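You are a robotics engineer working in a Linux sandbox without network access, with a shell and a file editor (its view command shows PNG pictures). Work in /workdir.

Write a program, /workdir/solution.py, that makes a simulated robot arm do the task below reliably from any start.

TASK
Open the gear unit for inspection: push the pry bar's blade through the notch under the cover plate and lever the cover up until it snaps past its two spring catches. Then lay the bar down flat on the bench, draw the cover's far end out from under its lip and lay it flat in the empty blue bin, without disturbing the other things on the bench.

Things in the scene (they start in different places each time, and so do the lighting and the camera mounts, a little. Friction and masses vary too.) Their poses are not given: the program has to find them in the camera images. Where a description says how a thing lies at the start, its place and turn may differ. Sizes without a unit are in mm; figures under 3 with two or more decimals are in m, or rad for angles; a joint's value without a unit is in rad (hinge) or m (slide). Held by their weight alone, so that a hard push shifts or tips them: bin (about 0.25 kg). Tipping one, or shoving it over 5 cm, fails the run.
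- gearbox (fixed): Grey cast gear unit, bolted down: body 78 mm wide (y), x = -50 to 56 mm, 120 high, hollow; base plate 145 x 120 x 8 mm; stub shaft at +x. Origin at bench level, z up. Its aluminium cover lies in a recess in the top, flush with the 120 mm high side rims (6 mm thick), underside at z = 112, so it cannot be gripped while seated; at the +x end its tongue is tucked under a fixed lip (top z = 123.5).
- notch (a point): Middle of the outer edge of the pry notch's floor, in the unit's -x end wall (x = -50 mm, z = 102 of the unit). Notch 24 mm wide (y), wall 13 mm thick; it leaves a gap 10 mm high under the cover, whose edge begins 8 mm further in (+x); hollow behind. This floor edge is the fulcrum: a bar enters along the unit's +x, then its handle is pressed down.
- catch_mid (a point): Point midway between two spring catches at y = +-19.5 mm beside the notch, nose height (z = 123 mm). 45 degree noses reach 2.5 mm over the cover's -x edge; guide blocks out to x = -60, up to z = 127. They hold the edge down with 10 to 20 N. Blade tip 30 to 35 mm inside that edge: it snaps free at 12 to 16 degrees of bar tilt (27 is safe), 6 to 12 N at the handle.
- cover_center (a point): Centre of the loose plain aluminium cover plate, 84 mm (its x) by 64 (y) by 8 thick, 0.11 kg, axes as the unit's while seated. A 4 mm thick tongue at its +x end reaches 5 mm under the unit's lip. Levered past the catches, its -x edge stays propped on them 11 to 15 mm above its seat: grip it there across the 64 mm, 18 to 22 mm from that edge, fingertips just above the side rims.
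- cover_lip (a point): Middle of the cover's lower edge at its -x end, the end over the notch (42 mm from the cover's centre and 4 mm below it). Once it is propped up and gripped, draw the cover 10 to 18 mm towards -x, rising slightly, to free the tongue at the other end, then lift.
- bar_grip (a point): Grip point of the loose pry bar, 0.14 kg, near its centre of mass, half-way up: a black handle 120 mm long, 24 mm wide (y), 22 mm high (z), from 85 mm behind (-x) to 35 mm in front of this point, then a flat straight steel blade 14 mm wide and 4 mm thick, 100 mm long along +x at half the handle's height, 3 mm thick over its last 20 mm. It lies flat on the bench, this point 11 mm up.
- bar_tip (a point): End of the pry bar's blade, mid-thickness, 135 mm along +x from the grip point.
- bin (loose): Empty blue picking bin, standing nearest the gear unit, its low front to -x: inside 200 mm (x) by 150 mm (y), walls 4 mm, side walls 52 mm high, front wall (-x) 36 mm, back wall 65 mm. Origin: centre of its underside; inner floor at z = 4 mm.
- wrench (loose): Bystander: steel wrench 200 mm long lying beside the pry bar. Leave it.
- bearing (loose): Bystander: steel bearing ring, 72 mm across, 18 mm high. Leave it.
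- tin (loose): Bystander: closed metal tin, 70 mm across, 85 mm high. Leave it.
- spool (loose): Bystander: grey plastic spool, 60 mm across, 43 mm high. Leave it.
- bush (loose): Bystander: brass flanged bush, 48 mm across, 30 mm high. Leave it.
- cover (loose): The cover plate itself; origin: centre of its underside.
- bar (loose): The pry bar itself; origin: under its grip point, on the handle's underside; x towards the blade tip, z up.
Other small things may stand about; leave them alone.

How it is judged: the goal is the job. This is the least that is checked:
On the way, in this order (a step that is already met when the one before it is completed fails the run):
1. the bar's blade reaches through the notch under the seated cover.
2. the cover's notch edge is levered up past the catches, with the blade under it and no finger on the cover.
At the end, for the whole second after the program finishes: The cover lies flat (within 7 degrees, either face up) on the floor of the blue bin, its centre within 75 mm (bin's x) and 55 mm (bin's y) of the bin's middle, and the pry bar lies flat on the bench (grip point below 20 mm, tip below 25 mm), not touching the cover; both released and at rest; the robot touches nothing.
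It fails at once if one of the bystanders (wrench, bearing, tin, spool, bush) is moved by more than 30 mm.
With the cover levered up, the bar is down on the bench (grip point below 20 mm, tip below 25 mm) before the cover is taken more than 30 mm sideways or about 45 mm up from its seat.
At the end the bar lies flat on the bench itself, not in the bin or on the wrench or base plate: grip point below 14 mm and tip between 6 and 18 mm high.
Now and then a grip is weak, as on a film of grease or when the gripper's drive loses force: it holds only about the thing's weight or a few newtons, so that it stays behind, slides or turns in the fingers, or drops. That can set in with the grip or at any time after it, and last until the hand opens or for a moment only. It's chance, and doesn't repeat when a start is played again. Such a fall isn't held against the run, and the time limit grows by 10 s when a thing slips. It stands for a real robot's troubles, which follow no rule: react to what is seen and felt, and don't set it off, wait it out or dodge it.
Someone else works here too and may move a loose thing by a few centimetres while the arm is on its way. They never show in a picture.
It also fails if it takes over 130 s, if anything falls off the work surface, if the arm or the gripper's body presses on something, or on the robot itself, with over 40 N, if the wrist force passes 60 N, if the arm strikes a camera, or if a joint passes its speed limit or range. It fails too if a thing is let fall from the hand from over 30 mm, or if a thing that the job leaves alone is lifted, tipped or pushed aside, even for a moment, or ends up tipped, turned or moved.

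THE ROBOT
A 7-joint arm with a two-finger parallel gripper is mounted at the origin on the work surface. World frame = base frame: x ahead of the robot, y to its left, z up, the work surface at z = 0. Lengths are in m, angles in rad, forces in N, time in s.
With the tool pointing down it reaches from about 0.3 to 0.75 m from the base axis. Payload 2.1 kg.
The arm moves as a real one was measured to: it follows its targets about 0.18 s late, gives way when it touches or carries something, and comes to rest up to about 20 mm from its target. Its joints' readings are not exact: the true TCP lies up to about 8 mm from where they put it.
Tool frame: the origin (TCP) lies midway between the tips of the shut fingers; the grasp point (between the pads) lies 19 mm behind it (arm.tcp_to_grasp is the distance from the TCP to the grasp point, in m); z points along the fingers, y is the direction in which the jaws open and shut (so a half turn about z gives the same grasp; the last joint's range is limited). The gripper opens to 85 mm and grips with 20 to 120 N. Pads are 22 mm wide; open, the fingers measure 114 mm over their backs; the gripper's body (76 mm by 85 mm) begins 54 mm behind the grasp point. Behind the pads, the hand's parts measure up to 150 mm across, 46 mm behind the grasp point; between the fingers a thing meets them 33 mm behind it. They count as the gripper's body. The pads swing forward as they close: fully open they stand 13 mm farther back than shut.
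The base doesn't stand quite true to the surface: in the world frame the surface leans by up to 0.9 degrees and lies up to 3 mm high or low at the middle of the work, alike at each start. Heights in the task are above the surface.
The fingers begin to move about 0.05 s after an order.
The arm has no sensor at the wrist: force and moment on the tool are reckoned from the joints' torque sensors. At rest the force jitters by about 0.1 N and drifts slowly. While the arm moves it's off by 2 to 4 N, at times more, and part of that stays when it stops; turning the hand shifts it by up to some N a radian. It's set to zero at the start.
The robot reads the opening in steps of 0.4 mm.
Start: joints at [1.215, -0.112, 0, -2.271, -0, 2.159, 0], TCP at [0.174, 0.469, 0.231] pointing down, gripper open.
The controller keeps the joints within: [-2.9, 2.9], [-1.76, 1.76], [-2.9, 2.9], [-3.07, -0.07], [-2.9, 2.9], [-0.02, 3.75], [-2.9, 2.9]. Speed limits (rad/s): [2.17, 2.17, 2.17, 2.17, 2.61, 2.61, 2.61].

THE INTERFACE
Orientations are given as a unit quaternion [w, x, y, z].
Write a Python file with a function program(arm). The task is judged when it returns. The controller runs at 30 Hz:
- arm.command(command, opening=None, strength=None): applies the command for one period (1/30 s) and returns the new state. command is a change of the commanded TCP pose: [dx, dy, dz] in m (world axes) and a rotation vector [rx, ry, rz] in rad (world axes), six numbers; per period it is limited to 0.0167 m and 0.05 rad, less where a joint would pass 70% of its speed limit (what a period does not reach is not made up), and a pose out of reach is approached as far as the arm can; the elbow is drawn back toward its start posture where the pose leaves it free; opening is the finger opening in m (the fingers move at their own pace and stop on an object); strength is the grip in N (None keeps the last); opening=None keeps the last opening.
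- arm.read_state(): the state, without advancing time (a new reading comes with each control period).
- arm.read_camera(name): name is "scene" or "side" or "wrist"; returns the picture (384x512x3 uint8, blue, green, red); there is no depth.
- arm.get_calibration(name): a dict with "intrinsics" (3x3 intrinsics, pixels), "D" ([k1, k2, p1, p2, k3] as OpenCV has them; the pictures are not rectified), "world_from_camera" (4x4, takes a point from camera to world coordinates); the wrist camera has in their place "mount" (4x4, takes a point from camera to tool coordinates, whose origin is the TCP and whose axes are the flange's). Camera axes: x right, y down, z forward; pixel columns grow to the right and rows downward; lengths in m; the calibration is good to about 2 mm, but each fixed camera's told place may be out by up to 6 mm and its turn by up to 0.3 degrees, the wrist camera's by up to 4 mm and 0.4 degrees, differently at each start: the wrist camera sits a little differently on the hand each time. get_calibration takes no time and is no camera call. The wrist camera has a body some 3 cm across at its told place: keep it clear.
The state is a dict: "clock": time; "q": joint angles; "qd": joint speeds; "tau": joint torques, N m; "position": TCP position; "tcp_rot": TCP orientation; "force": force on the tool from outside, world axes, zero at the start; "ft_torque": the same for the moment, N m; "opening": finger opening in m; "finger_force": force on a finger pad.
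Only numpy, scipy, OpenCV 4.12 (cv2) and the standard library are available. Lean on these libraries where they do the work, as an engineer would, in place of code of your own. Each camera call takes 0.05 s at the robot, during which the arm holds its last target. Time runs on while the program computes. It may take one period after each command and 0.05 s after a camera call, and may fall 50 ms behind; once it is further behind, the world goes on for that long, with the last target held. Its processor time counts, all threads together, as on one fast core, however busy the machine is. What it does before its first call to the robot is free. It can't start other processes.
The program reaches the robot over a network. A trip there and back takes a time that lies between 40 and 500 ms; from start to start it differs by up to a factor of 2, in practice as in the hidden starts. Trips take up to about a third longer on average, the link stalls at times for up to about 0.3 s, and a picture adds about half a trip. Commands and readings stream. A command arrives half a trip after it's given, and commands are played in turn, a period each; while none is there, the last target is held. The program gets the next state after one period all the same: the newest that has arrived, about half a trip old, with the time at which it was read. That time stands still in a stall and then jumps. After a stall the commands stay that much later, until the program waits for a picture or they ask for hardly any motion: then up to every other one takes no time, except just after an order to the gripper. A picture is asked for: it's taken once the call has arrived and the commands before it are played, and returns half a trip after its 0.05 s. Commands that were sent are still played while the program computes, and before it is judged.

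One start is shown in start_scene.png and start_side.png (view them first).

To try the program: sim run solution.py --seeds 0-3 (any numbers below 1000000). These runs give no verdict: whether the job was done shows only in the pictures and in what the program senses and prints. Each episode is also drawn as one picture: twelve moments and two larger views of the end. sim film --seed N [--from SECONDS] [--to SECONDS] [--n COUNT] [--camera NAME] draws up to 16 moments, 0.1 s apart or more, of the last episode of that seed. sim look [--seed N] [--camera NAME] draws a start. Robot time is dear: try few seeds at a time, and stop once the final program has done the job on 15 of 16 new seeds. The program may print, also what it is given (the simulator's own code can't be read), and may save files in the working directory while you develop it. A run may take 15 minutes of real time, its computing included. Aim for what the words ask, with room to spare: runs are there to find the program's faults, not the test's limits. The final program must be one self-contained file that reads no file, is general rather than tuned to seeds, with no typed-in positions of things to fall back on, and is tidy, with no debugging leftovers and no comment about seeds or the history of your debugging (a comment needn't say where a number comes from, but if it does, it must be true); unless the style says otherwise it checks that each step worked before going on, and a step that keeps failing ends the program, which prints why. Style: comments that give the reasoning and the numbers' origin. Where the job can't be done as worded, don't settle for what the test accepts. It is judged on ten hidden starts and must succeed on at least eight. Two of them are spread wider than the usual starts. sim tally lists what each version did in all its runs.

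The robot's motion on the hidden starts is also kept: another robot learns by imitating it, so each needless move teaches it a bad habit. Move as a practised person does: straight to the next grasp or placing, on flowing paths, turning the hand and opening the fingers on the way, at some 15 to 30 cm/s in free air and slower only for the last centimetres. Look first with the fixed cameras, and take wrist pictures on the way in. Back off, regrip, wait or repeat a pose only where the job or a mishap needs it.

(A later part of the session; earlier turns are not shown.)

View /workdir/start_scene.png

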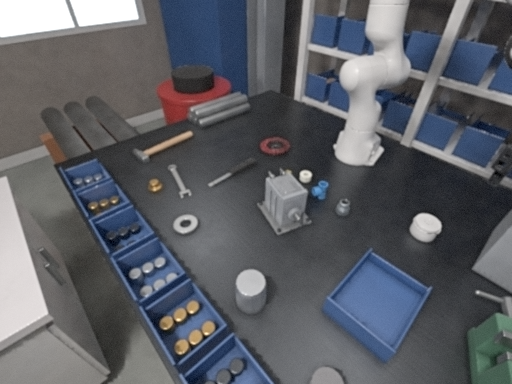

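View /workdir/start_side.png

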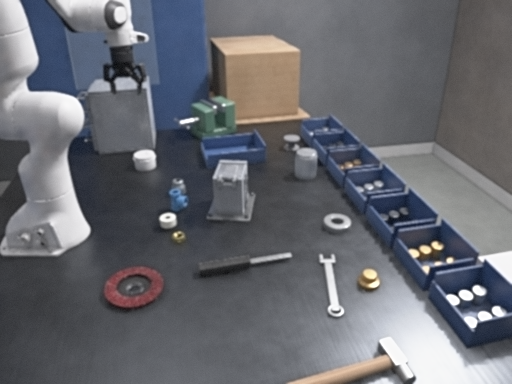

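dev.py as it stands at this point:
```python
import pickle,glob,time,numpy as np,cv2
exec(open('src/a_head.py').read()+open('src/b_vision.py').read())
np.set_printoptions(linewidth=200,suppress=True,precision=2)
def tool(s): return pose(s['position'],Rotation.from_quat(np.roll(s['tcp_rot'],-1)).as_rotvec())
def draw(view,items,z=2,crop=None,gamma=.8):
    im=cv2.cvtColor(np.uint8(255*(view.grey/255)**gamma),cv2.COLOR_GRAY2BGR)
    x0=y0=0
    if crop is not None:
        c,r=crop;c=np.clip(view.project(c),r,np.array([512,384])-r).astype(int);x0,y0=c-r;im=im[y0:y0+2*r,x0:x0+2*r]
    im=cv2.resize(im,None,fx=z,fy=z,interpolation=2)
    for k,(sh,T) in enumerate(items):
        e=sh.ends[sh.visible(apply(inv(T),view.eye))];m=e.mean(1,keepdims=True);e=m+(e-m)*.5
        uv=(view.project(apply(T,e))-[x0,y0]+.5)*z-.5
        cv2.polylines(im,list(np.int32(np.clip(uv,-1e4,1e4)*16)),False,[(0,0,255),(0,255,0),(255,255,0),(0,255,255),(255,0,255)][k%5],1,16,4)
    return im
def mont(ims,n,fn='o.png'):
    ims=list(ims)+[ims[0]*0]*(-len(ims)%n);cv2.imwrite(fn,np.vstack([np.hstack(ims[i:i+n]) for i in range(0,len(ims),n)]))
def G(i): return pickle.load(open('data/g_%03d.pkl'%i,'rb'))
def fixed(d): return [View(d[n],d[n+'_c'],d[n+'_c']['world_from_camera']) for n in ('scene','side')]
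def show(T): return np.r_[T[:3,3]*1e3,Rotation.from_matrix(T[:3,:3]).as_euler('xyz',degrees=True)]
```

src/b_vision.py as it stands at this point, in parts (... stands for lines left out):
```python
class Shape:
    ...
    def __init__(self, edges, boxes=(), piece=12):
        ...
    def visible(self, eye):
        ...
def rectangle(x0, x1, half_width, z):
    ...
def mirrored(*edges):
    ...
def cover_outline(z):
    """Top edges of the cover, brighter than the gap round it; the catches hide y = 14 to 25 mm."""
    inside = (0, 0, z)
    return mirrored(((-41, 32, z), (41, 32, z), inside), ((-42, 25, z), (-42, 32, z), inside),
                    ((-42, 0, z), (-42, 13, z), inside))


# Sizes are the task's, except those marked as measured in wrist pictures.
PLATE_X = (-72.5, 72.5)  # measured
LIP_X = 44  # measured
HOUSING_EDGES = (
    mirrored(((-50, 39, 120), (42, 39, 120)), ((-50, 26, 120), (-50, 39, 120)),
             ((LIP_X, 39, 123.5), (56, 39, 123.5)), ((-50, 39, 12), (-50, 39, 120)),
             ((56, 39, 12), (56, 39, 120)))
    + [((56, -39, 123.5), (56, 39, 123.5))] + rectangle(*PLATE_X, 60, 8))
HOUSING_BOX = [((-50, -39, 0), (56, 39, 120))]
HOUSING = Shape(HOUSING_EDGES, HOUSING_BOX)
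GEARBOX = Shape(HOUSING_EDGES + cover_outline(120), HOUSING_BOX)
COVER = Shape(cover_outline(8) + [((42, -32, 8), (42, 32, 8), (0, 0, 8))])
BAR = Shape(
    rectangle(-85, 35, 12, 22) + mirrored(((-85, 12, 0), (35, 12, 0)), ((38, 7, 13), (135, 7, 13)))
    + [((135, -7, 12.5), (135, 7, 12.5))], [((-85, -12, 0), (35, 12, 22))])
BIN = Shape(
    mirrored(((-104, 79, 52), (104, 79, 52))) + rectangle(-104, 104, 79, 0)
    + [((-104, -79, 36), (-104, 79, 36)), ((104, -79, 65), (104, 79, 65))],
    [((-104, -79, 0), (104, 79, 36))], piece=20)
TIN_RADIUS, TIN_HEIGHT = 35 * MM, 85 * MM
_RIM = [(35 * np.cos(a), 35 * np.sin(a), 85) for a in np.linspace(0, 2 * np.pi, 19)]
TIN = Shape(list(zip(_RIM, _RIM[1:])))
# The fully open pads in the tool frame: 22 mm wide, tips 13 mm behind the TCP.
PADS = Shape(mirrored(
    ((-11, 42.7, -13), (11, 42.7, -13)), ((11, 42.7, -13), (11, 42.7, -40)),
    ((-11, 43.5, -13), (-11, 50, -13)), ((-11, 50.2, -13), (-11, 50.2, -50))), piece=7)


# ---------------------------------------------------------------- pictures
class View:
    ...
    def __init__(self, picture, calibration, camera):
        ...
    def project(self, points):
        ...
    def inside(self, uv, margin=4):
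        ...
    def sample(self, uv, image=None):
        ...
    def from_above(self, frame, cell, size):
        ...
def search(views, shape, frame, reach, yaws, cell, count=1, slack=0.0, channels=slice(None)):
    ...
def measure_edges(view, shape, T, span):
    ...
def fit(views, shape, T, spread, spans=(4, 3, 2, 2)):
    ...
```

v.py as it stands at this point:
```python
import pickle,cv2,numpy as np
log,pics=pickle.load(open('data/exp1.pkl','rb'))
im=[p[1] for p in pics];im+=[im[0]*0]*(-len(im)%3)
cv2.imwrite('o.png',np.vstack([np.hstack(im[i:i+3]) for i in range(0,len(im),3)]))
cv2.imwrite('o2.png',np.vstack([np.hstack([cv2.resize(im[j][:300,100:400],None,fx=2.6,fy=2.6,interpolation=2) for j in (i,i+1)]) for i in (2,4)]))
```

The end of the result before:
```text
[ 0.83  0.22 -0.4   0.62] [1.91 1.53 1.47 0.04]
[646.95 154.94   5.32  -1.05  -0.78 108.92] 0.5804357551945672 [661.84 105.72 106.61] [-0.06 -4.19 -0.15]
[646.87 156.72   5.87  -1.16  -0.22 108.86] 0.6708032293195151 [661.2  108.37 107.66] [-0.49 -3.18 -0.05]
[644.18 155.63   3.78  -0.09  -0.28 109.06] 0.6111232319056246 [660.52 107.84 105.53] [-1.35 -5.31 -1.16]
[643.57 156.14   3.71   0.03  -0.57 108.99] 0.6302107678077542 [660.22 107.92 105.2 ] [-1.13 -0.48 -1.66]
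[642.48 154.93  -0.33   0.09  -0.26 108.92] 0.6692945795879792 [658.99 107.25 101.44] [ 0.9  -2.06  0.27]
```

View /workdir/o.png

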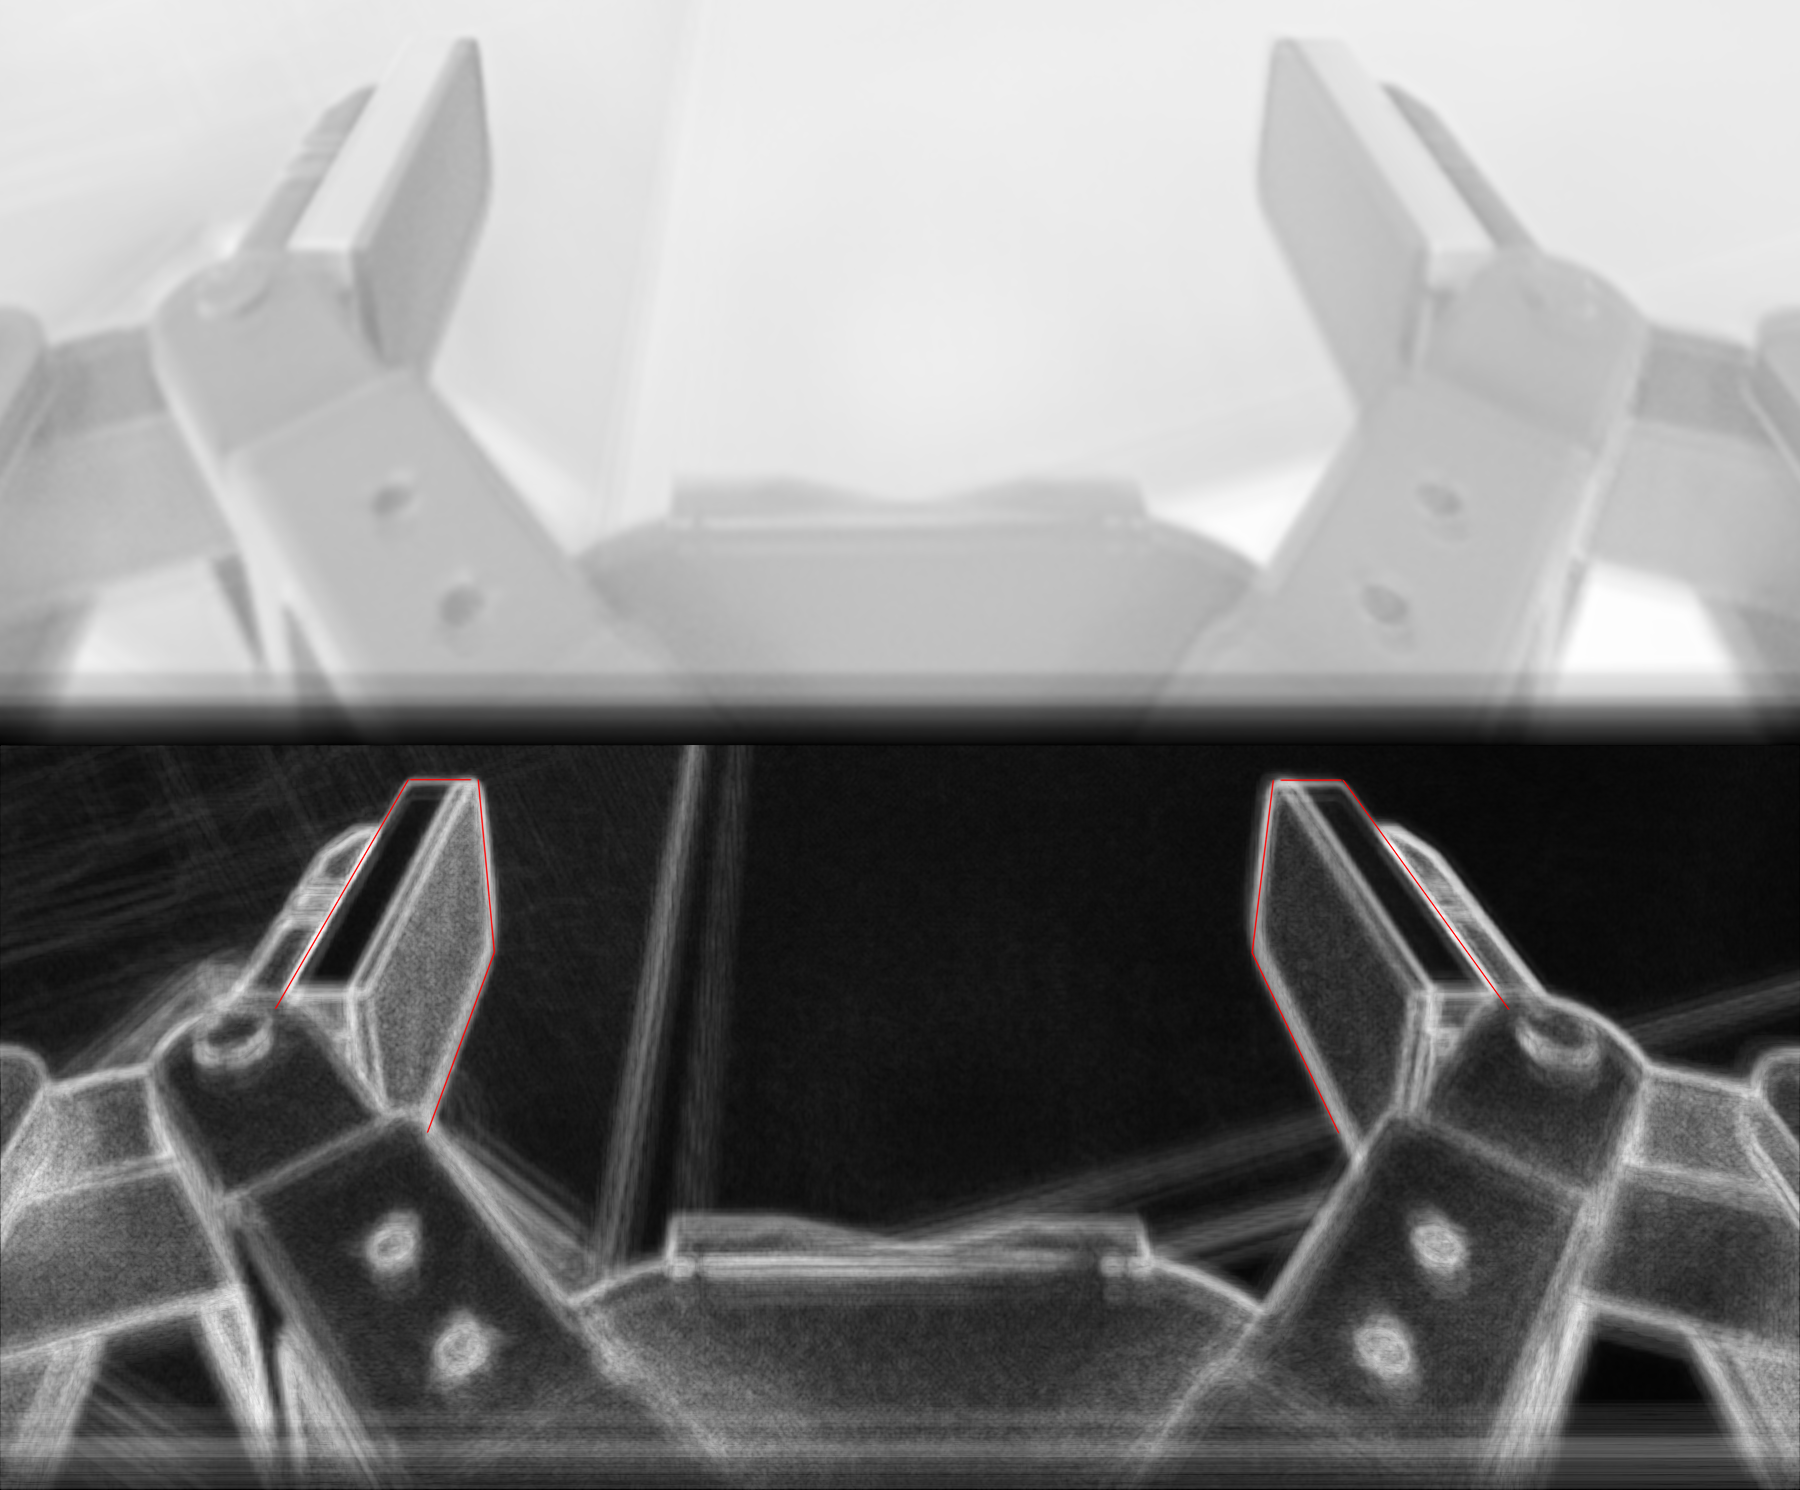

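```bash
cd /workdir; cat > t3.py <<'E'
from dev import *
c=G(0)['wrist_c'];M=c['mount'];K=c['intrinsics']
def bp(u,v,x):
    r=M[:3,:3]@np.linalg.inv(K)@[u/5+90,v/5+235,1];return np.round((M[:3,3]+r*(x*MM-M[0,3])/r[0])*1e3,1)
for a,b,x in (((1440,123),(1538,250),-7),((322,112),(238,250),-7),((1432,250),(1492,250),-11),((1650,332),(1750,348),-7),((148,326),(48,342),-7),((1350,420),(1270,555),-5),((440,398),(570,555),-5),((1262,207),(1345,387),11),((490,207),(432,370),11)): print(bp(*a,x),bp(*b,x))
E
python3 t3.py
cat > t4.py <<'E'
from dev import *
ims=[];F=shift(.52,0,0)
for i in range(36):
    d=G(i);V=fixed(d);t=[time.time()]
    def best(sh,reach,yaws,cell,n,frame=F,**k):
        c=search(V,sh,frame,reach,yaws,cell,n,4*MM,**k);r=[fit(V,sh,T,[6,6,3,.3,.3,4],(4,3,2)) for T in c];t.append(time.time());r.sort(key=lambda r:-r[1]);return r
    g=best(GEARBOX,(.27,.42),np.arange(0,360,7.5)*DEG,.004,6)
    b=best(BAR,(.27,.5),np.arange(0,360,5)*DEG,.004,6)
    n=best(BIN,(.27,.55),np.arange(-90,90,6)*DEG,.006,3,channels=slice(1,2))
    ti=best(TIN,(.3,.5),np.zeros(1),.004,4)
    print(i,*[(show(r[0][0])[[0,1,5]].round(),np.array([x[1] for x in r[:3]])) for r in (g,b,n,ti)],np.diff(t))
    ims+=[draw(v,[(GEARBOX,g[0][0]),(BAR,b[0][0]),(BIN,n[0][0]),(TIN,ti[0][0])],1)[100:,100:480] for v in V[:1]]
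mont(ims,6)
E
python3 t4.py | sed 's/array//g'
```

View /workdir/o.png

```text
[ -7.  -56.6 -23.6] [ -7.  -56.7 -43.2]
[ -7.   56.8 -21.8] [ -7.   56.5 -43.3]
[-11.  -44.7 -48.3] [-11.  -49.7 -48.3]
[ -7.  -60.7 -53.2] [ -7.  -67.5 -55. ]
[ -7.   59.9 -52.6] [ -7.   67.  -54.4]
[ -5.  -34.3 -60.3] [ -5.  -24.6 -72. ]
[ -5.   35.1 -58.1] [ -5.   22.6 -72.1]
[ 11.  -43.9 -12.9] [ 11.  -43.4 -39.9]
[ 11.   43.1 -13. ] [ 11.   42.8 -37.8]
0 (([ 454.,   88., -109.]), ([0.49, 0.49, 0.48])) (([ 491., -298.,  -54.]), ([0.53, 0.41, 0.37])) (([468., 446.,  -7.]), ([0.59, 0.56, 0.48])) (([726., 240.,  -0.]), ([0.55, 0.38, 0.36])) [0.11 0.12 0.04 0.01]
1 (([642., 159., 111.]), ([0.47, 0.45, 0.43])) (([466., 405.,  93.]), ([0.45, 0.43, 0.43])) (([565., 399.,   0.]), ([0.49, 0.45, 0.43])) (([721.,  42.,  -0.]), ([0.55, 0.42, 0.41])) [0.1  0.12 0.04 0.01]
2 (([555.,  25.,  76.]), ([0.43, 0.42, 0.41])) (([ 656., -161., -114.]), ([0.47, 0.43, 0.37])) (([380., 293.,  -5.]), ([0.51, 0.5 , 0.46])) (([749., 175.,   0.]), ([0.45, 0.42, 0.41])) [0.1  0.11 0.04 0.01]
3 (([558.,  60.,  94.]), ([0.5 , 0.49, 0.48])) (([ 546., -283., -161.]), ([0.56, 0.51, 0.48])) (([597., 260.,  -0.]), ([0.49, 0.49, 0.45])) (([710., 119.,   0.]), ([0.63, 0.54, 0.49])) [0.1  0.12 0.04 0.01]
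4 (([662.,  32.,  73.]), ([0.47, 0.44, 0.43])) (([ 385., -334.,  -23.]), ([0.5 , 0.45, 0.42])) (([576., 259.,  -0.]), ([0.52, 0.44, 0.4 ])) (([749., 156.,  -0.]), ([0.53, 0.41, 0.38])) [0.1  0.12 0.04 0.01]
5 (([581.,  92., -99.]), ([0.52, 0.51, 0.49])) (([ 555., -226.,  107.]), ([0.61, 0.58, 0.55])) (([531., 391.,  -4.]), ([0.6 , 0.49, 0.47])) (([734., 141.,   0.]), ([0.48, 0.44, 0.44])) [0.1  0.11 0.04 0.01]
6 (([669.,  36., -95.]), ([0.48, 0.48, 0.41])) (([ 511., -246.,   78.]), ([0.52, 0.5 , 0.47])) (([380., 403.,   5.]), ([0.56, 0.47, 0.47])) (([638., 189.,  -0.]), ([0.46, 0.44, 0.38])) [0.1  0.11 0.04 0.01]
7 (([568., 164.,  79.]), ([0.51, 0.49, 0.4 ])) (([ 457., -197.,  -48.]), ([0.6 , 0.44, 0.43])) (([474., 393.,  -3.]), ([0.55, 0.48, 0.38])) (([736., 189.,  -0.]), ([0.54, 0.48, 0.42])) [0.1  0.12 0.04 0.01]
8 (([520., 167., 104.]), ([0.49, 0.44, 0.4 ])) (([ 365., -314.,    3.]), ([0.52, 0.49, 0.45])) (([338., 392.,  -3.]), ([0.55, 0.51, 0.46])) (([718., 123.,  -0.]), ([0.6 , 0.45, 0.43])) [0.1  0.12 0.04 0.01]
9 (([524.,  38., -79.]), ([0.5 , 0.48, 0.45])) (([ 525., -258.,  131.]), ([0.53, 0.41, 0.41])) (([459., 437.,  -5.]), ([0.58, 0.48, 0.47])) (([735., 208.,  -0.]), ([0.51, 0.46, 0.4 ])) [0.1  0.11 0.04 0.01]
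10 (([669., 192.,  75.]), ([0.5 , 0.48, 0.4 ])) (([ 401., -205.,  -35.]), ([0.49, 0.43, 0.4 ])) (([407., 447.,  -3.]), ([0.55, 0.52, 0.39])) (([729.,   4.,  -0.]), ([0.55, 0.39, 0.38])) [0.1  0.11 0.04 0.01]
11 (([ 466.,   85., -111.]), ([0.49, 0.49, 0.49])) (([ 533., -260.,   49.]), ([0.47, 0.43, 0.41])) (([417., 288.,  -0.]), ([0.44, 0.4 , 0.4 ])) (([241., 376.,  -0.]), ([0.45, 0.44, 0.43])) [0.1  0.11 0.04 0.01]
12 (([631.,  80.,  77.]), ([0.45, 0.45, 0.45])) (([ 690., -148., -180.]), ([0.51, 0.47, 0.46])) (([551., 431.,  -0.]), ([0.54, 0.44, 0.32])) (([752., 194.,  -0.]), ([0.44, 0.39, 0.35])) [0.1  0.11 0.04 0.01]
13 (([528., 167.,  80.]), ([0.51, 0.47, 0.45])) (([ 532., -273.,  176.]), ([0.47, 0.42, 0.31])) (([583., 389.,   5.]), ([0.51, 0.43, 0.38])) (([751.,  65.,   0.]), ([0.59, 0.44, 0.41])) [0.1  0.12 0.04 0.01]
14 (([664., 104., 106.]), ([0.49, 0.47, 0.43])) (([ 651., -307., -109.]), ([0.43, 0.43, 0.4 ])) (([513., 418.,  -5.]), ([0.52, 0.42, 0.42])) (([737., -16.,   0.]), ([0.57, 0.43, 0.36])) [0.1  0.11 0.04 0.01]
15 (([552., 271.,  70.]), ([0.52, 0.45, 0.43])) (([ 439., -369., -174.]), ([0.46, 0.42, 0.41])) (([371., 427.,   5.]), ([0.57, 0.45, 0.34])) (([739., 135.,  -0.]), ([0.49, 0.39, 0.39])) [0.1  0.11 0.04 0.01]
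16 (([456., 250., -97.]), ([0.47, 0.45, 0.42])) (([ 477., -207.,   68.]), ([0.57, 0.53, 0.53])) (([434., 441.,   3.]), ([0.51, 0.48, 0.46])) (([731., 191.,   0.]), ([0.53, 0.36, 0.34])) [0.1  0.11 0.04 0.01]
17 (([470.,  42., -96.]), ([0.48, 0.46, 0.46])) (([ 509., -237., -157.]), ([0.56, 0.44, 0.43])) (([473., 367.,   1.]), ([0.55, 0.44, 0.4 ])) (([754., 162.,  -0.]), ([0.56, 0.54, 0.46])) [0.1  0.11 0.04 0.01]
18 (([646., 202.,  73.]), ([0.45, 0.45, 0.38])) (([ 401., -288.,  -95.]), ([0.5 , 0.45, 0.45])) (([366., 277.,   4.]), ([0.5 , 0.49, 0.42])) (([751., 102.,   0.]), ([0.48, 0.43, 0.34])) [0.1  0.11 0.04 0.01]
19 (([543.,  87.,  72.]), ([0.49, 0.47, 0.46])) (([ 502., -308.,   96.]), ([0.5 , 0.49, 0.44])) (([489., 282.,   0.]), ([0.48, 0.41, 0.39])) (([718., 166.,  -0.]), ([0.53, 0.44, 0.35])) [0.1  0.11 0.04 0.01]
20 (([544.,  21.,  92.]), ([0.51, 0.5 , 0.48])) (([ 532., -337.,  141.]), ([0.47, 0.46, 0.45])) (([549., 268.,  -3.]), ([0.49, 0.42, 0.3 ])) (([755., 152.,  -0.]), ([0.54, 0.4 , 0.38])) [0.1  0.11 0.04 0.01]
21 (([651.,  76.,  73.]), ([0.5 , 0.49, 0.45])) (([ 624., -303.,   64.]), ([0.52, 0.35, 0.33])) (([411., 403.,   2.]), ([0.57, 0.51, 0.42])) (([737., 221.,  -0.]), ([0.5 , 0.45, 0.37])) [0.1  0.11 0.04 0.01]
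22 (([469., 156.,  97.]), ([0.45, 0.42, 0.38])) (([ 568., -278.,  104.]), ([0.51, 0.39, 0.38])) (([446., 395.,  -6.]), ([0.55, 0.46, 0.37])) (([748., 183.,   0.]), ([0.54, 0.45, 0.45])) [0.1  0.11 0.04 0.01]
23 (([554.,  99.,  74.]), ([0.52, 0.51, 0.45])) (([ 614., -186.,  175.]), ([0.51, 0.44, 0.33])) (([570., 339.,  -2.]), ([0.56, 0.53, 0.38])) (([716., 192.,  -0.]), ([0.53, 0.45, 0.44])) [0.1  0.11 0.04 0.01]
24 (([473., 163.,  90.]), ([0.52, 0.5 , 0.44])) (([ 587., -209.,  -11.]), ([0.48, 0.47, 0.45])) (([445., 459.,  -1.]), ([0.59, 0.49, 0.45])) (([761., 192.,   0.]), ([0.59, 0.52, 0.47])) [0.1  0.11 0.04 0.01]
25 (([497.,  52.,  84.]), ([0.56, 0.5 , 0.47])) (([ 451., -321.,  -67.]), ([0.55, 0.45, 0.4 ])) (([539., 351.,   5.]), ([0.57, 0.45, 0.33])) (([739., 270.,  -0.]), ([0.44, 0.42, 0.42])) [0.1  0.12 0.04 0.01]
26 (([597.,  48.,  99.]), ([0.46, 0.44, 0.4 ])) (([ 446., -326.,  174.]), ([0.52, 0.47, 0.46])) (([531., 358.,  -2.]), ([0.52, 0.46, 0.39])) (([721., 224.,  -0.]), ([0.5 , 0.37, 0.37])) [0.1  0.11 0.04 0.01]
27 (([472., 126.,  83.]), ([0.49, 0.49, 0.43])) (([ 618., -180., -163.]), ([0.55, 0.51, 0.5 ])) (([431., 425.,  -4.]), ([0.57, 0.55, 0.49])) (([759., 116.,  -0.]), ([0.53, 0.53, 0.42])) [0.1  0.11 0.04 0.01]
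28 (([674.,  55.,  71.]), ([0.56, 0.53, 0.53])) (([720.,  34.,  69.]), ([0.42, 0.42, 0.42])) (([434., 306.,   5.]), ([0.54, 0.51, 0.5 ])) (([759., 194.,   0.]), ([0.52, 0.44, 0.41])) [0.1  0.11 0.04 0.01]
29 (([ 588.,   54., -100.]), ([0.46, 0.44, 0.43])) (([ 584., -260.,  138.]), ([0.46, 0.43, 0.43])) (([313., 360.,   1.]), ([0.54, 0.53, 0.48])) (([771., 170.,  -0.]), ([0.5 , 0.44, 0.38])) [0.1  0.12 0.04 0.01]
30 (([467., 232.,  94.]), ([0.51, 0.48, 0.44])) (([ 567., -320., -107.]), ([0.51, 0.5 , 0.35])) (([477., 452.,   2.]), ([0.54, 0.48, 0.45])) (([737., 183.,  -0.]), ([0.49, 0.39, 0.35])) [0.1  0.11 0.04 0.01]
31 (([657.,  26., -92.]), ([0.43, 0.43, 0.42])) (([ 551., -431.,   66.]), ([0.42, 0.41, 0.4 ])) (([474., 389.,   7.]), ([0.54, 0.44, 0.4 ])) (([767., 166.,  -0.]), ([0.48, 0.45, 0.4 ])) [0.1  0.11 0.04 0.01]
32 (([618., 137.,  83.]), ([0.51, 0.47, 0.47])) (([ 574., -319.,  136.]), ([0.49, 0.45, 0.44])) (([458., 373.,   0.]), ([0.52, 0.51, 0.44])) (([755., 162.,   0.]), ([0.54, 0.45, 0.45])) [0.1  0.12 0.04 0.01]
33 (([ 444.,   94., -100.]), ([0.51, 0.5 , 0.5 ])) (([ 567., -293.,  153.]), ([0.49, 0.39, 0.39])) (([482., 415.,  -6.]), ([0.54, 0.39, 0.34])) (([724.,  83.,  -0.]), ([0.53, 0.48, 0.38])) [0.1  0.11 0.04 0.01]
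34 (([603., 123., -82.]), ([0.49, 0.48, 0.48])) (([ 396., -273.,  -18.]), ([0.52, 0.43, 0.43])) (([370., 449.,   4.]), ([0.46, 0.36, 0.32])) (([744.,  68.,   0.]), ([0.53, 0.47, 0.41])) [0.1  0.11 0.04 0.01]
35 (([538., 204., 109.]), ([0.52, 0.47, 0.4 ])) (([ 497., -400.,  120.]), ([0.49, 0.43, 0.38])) (([431., 447.,  -5.]), ([0.53, 0.43, 0.43])) (([731., 244.,  -0.]), ([0.52, 0.39, 0.38])) [0.1  0.11 0.04 0.01]
```

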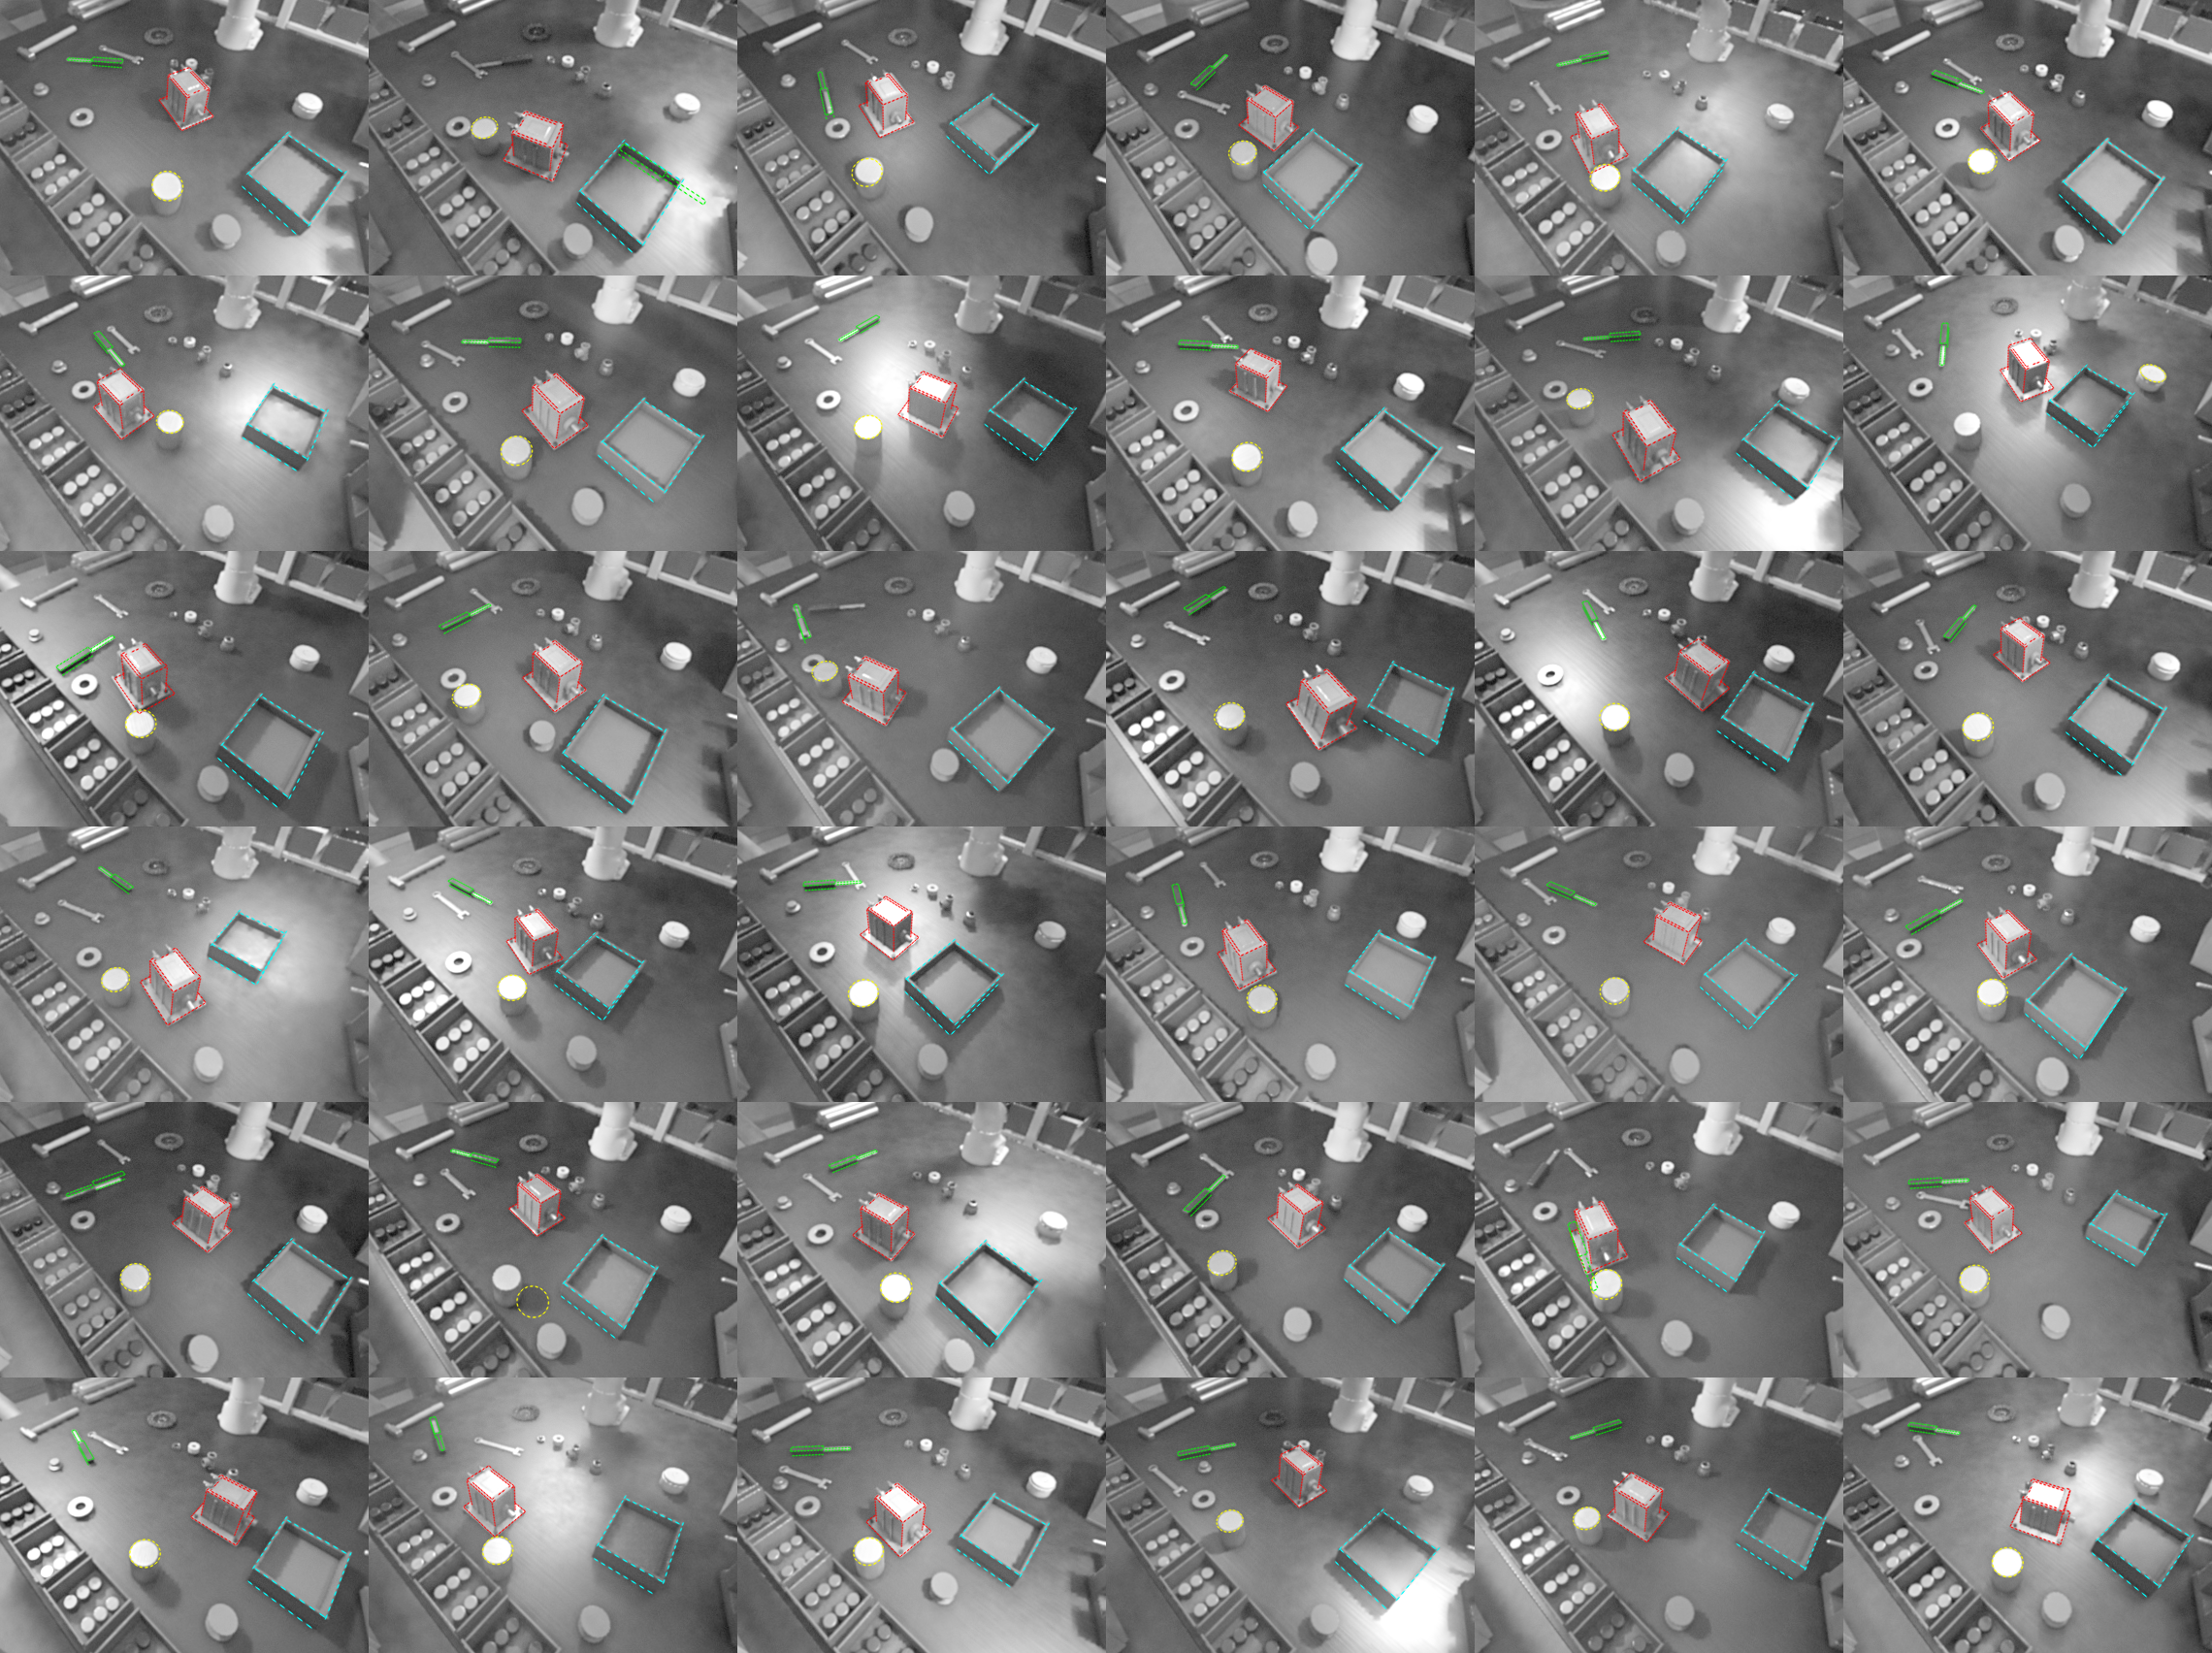

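```bash
cd /workdir; python3 - <<'E'
s=open('src/b_vision.py').read()
a=s.index('# Sizes are the task');b=s.index('COVER = Shape')
s=s[:a]+'''# Sizes are the task's. Where it gives none (base plate's place, lip, catch rods, stub shaft,
# finger backs), they were measured in wrist pictures.
HOUSING_EDGES = (
    mirrored(((-50, 39, 120), (42, 39, 120)), ((-50, 26, 120), (-50, 39, 120)),
             ((44, 39, 123.5), (56, 39, 123.5)), ((-50, 39, 12), (-50, 39, 120)),
             ((56, 39, 12), (56, 39, 120)))
    + [((56, -39, 123.5), (56, 39, 123.5))] + rectangle(-72.5, 72.5, 60, 8))
HOUSING_BOX = [((-50, -39, 0), (56, 39, 120))]
HOUSING = Shape(HOUSING_EDGES, HOUSING_BOX)
GEARBOX = Shape(HOUSING_EDGES + cover_outline(120), HOUSING_BOX)
# The catch rods and the stub shaft are what tells the unit's two ends apart.
ENDS = Shape(mirrored(((-54, 17.5, 125), (-71, 17.5, 125)), ((-54, 21.5, 125), (-71, 21.5, 125)),
                      ((66, 6.4, 66.4), (90, 6.4, 66.4)), ((66, 6.4, 53.6), (90, 6.4, 53.6))), HOUSING_BOX, piece=6)
'''+s[b:]
a=s.index('# The fully open');b=s.index('# ----',a)
s=s[:a]+'''# The fully open fingers in the tool frame: pads 22 mm wide, tips 13 mm behind the TCP.
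FINGERS = Shape(mirrored(
    ((-10.5, 43, -13.3), (11.5, 43.2, -13.3)), ((11.5, 43.3, -13.3), (11.5, 43.1, -38)),
    ((-10.5, 43.5, -13.3), (-10.5, 50, -13.3)), ((-10.5, 50, -13.3), (-10.5, 49.8, -48)),
    ((-10.5, 44.5, -48.6), (-10.5, 49.7, -48.6)), ((-6.5, 56.7, -24), (-6.5, 56.6, -42)),
    ((-6.5, 60.3, -53.2), (-6.5, 67.2, -55))), piece=7)


'''+s[b:]
open('src/b_vision.py','w').write(s)
E
cat > t3.py <<'E'
from dev import *
from scipy.optimize import least_squares
log,pics=pickle.load(open('data/exp1.pkl','rb'));ims=[]
for k in (1,2,5):
    n,im,a,b,c=pics[k];v=View(im,c,tool(b)@c['mount'])
    T=search([v],GEARBOX,shift(.656,.156)@turn(110*DEG),(.025,.025),np.arange(-10,11,2.5)*DEG,.0015)[0]
    T,s=fit([v],GEARBOX,T,[5,5,8,1,1,3])
    ims.append(draw(v,[(ENDS,T)],3,(apply(T,[0,0,.1]),105)))
for i in (0,1,2,3,4,5):
  for v in fixed(G(i))[:1]:
    T=search([v],GEARBOX,shift(.55,.15),(.15,.15),np.arange(60,121,5)*DEG,.003)[0];T,s=fit([v],GEARBOX,T,[5,5,2,0,0,3])
    ims.append(draw(v,[(ENDS,T)],7,(apply(T,[0,0,.07]),45)))
mont(ims,3)
E
python3 t3.py
```

View /workdir/o.png

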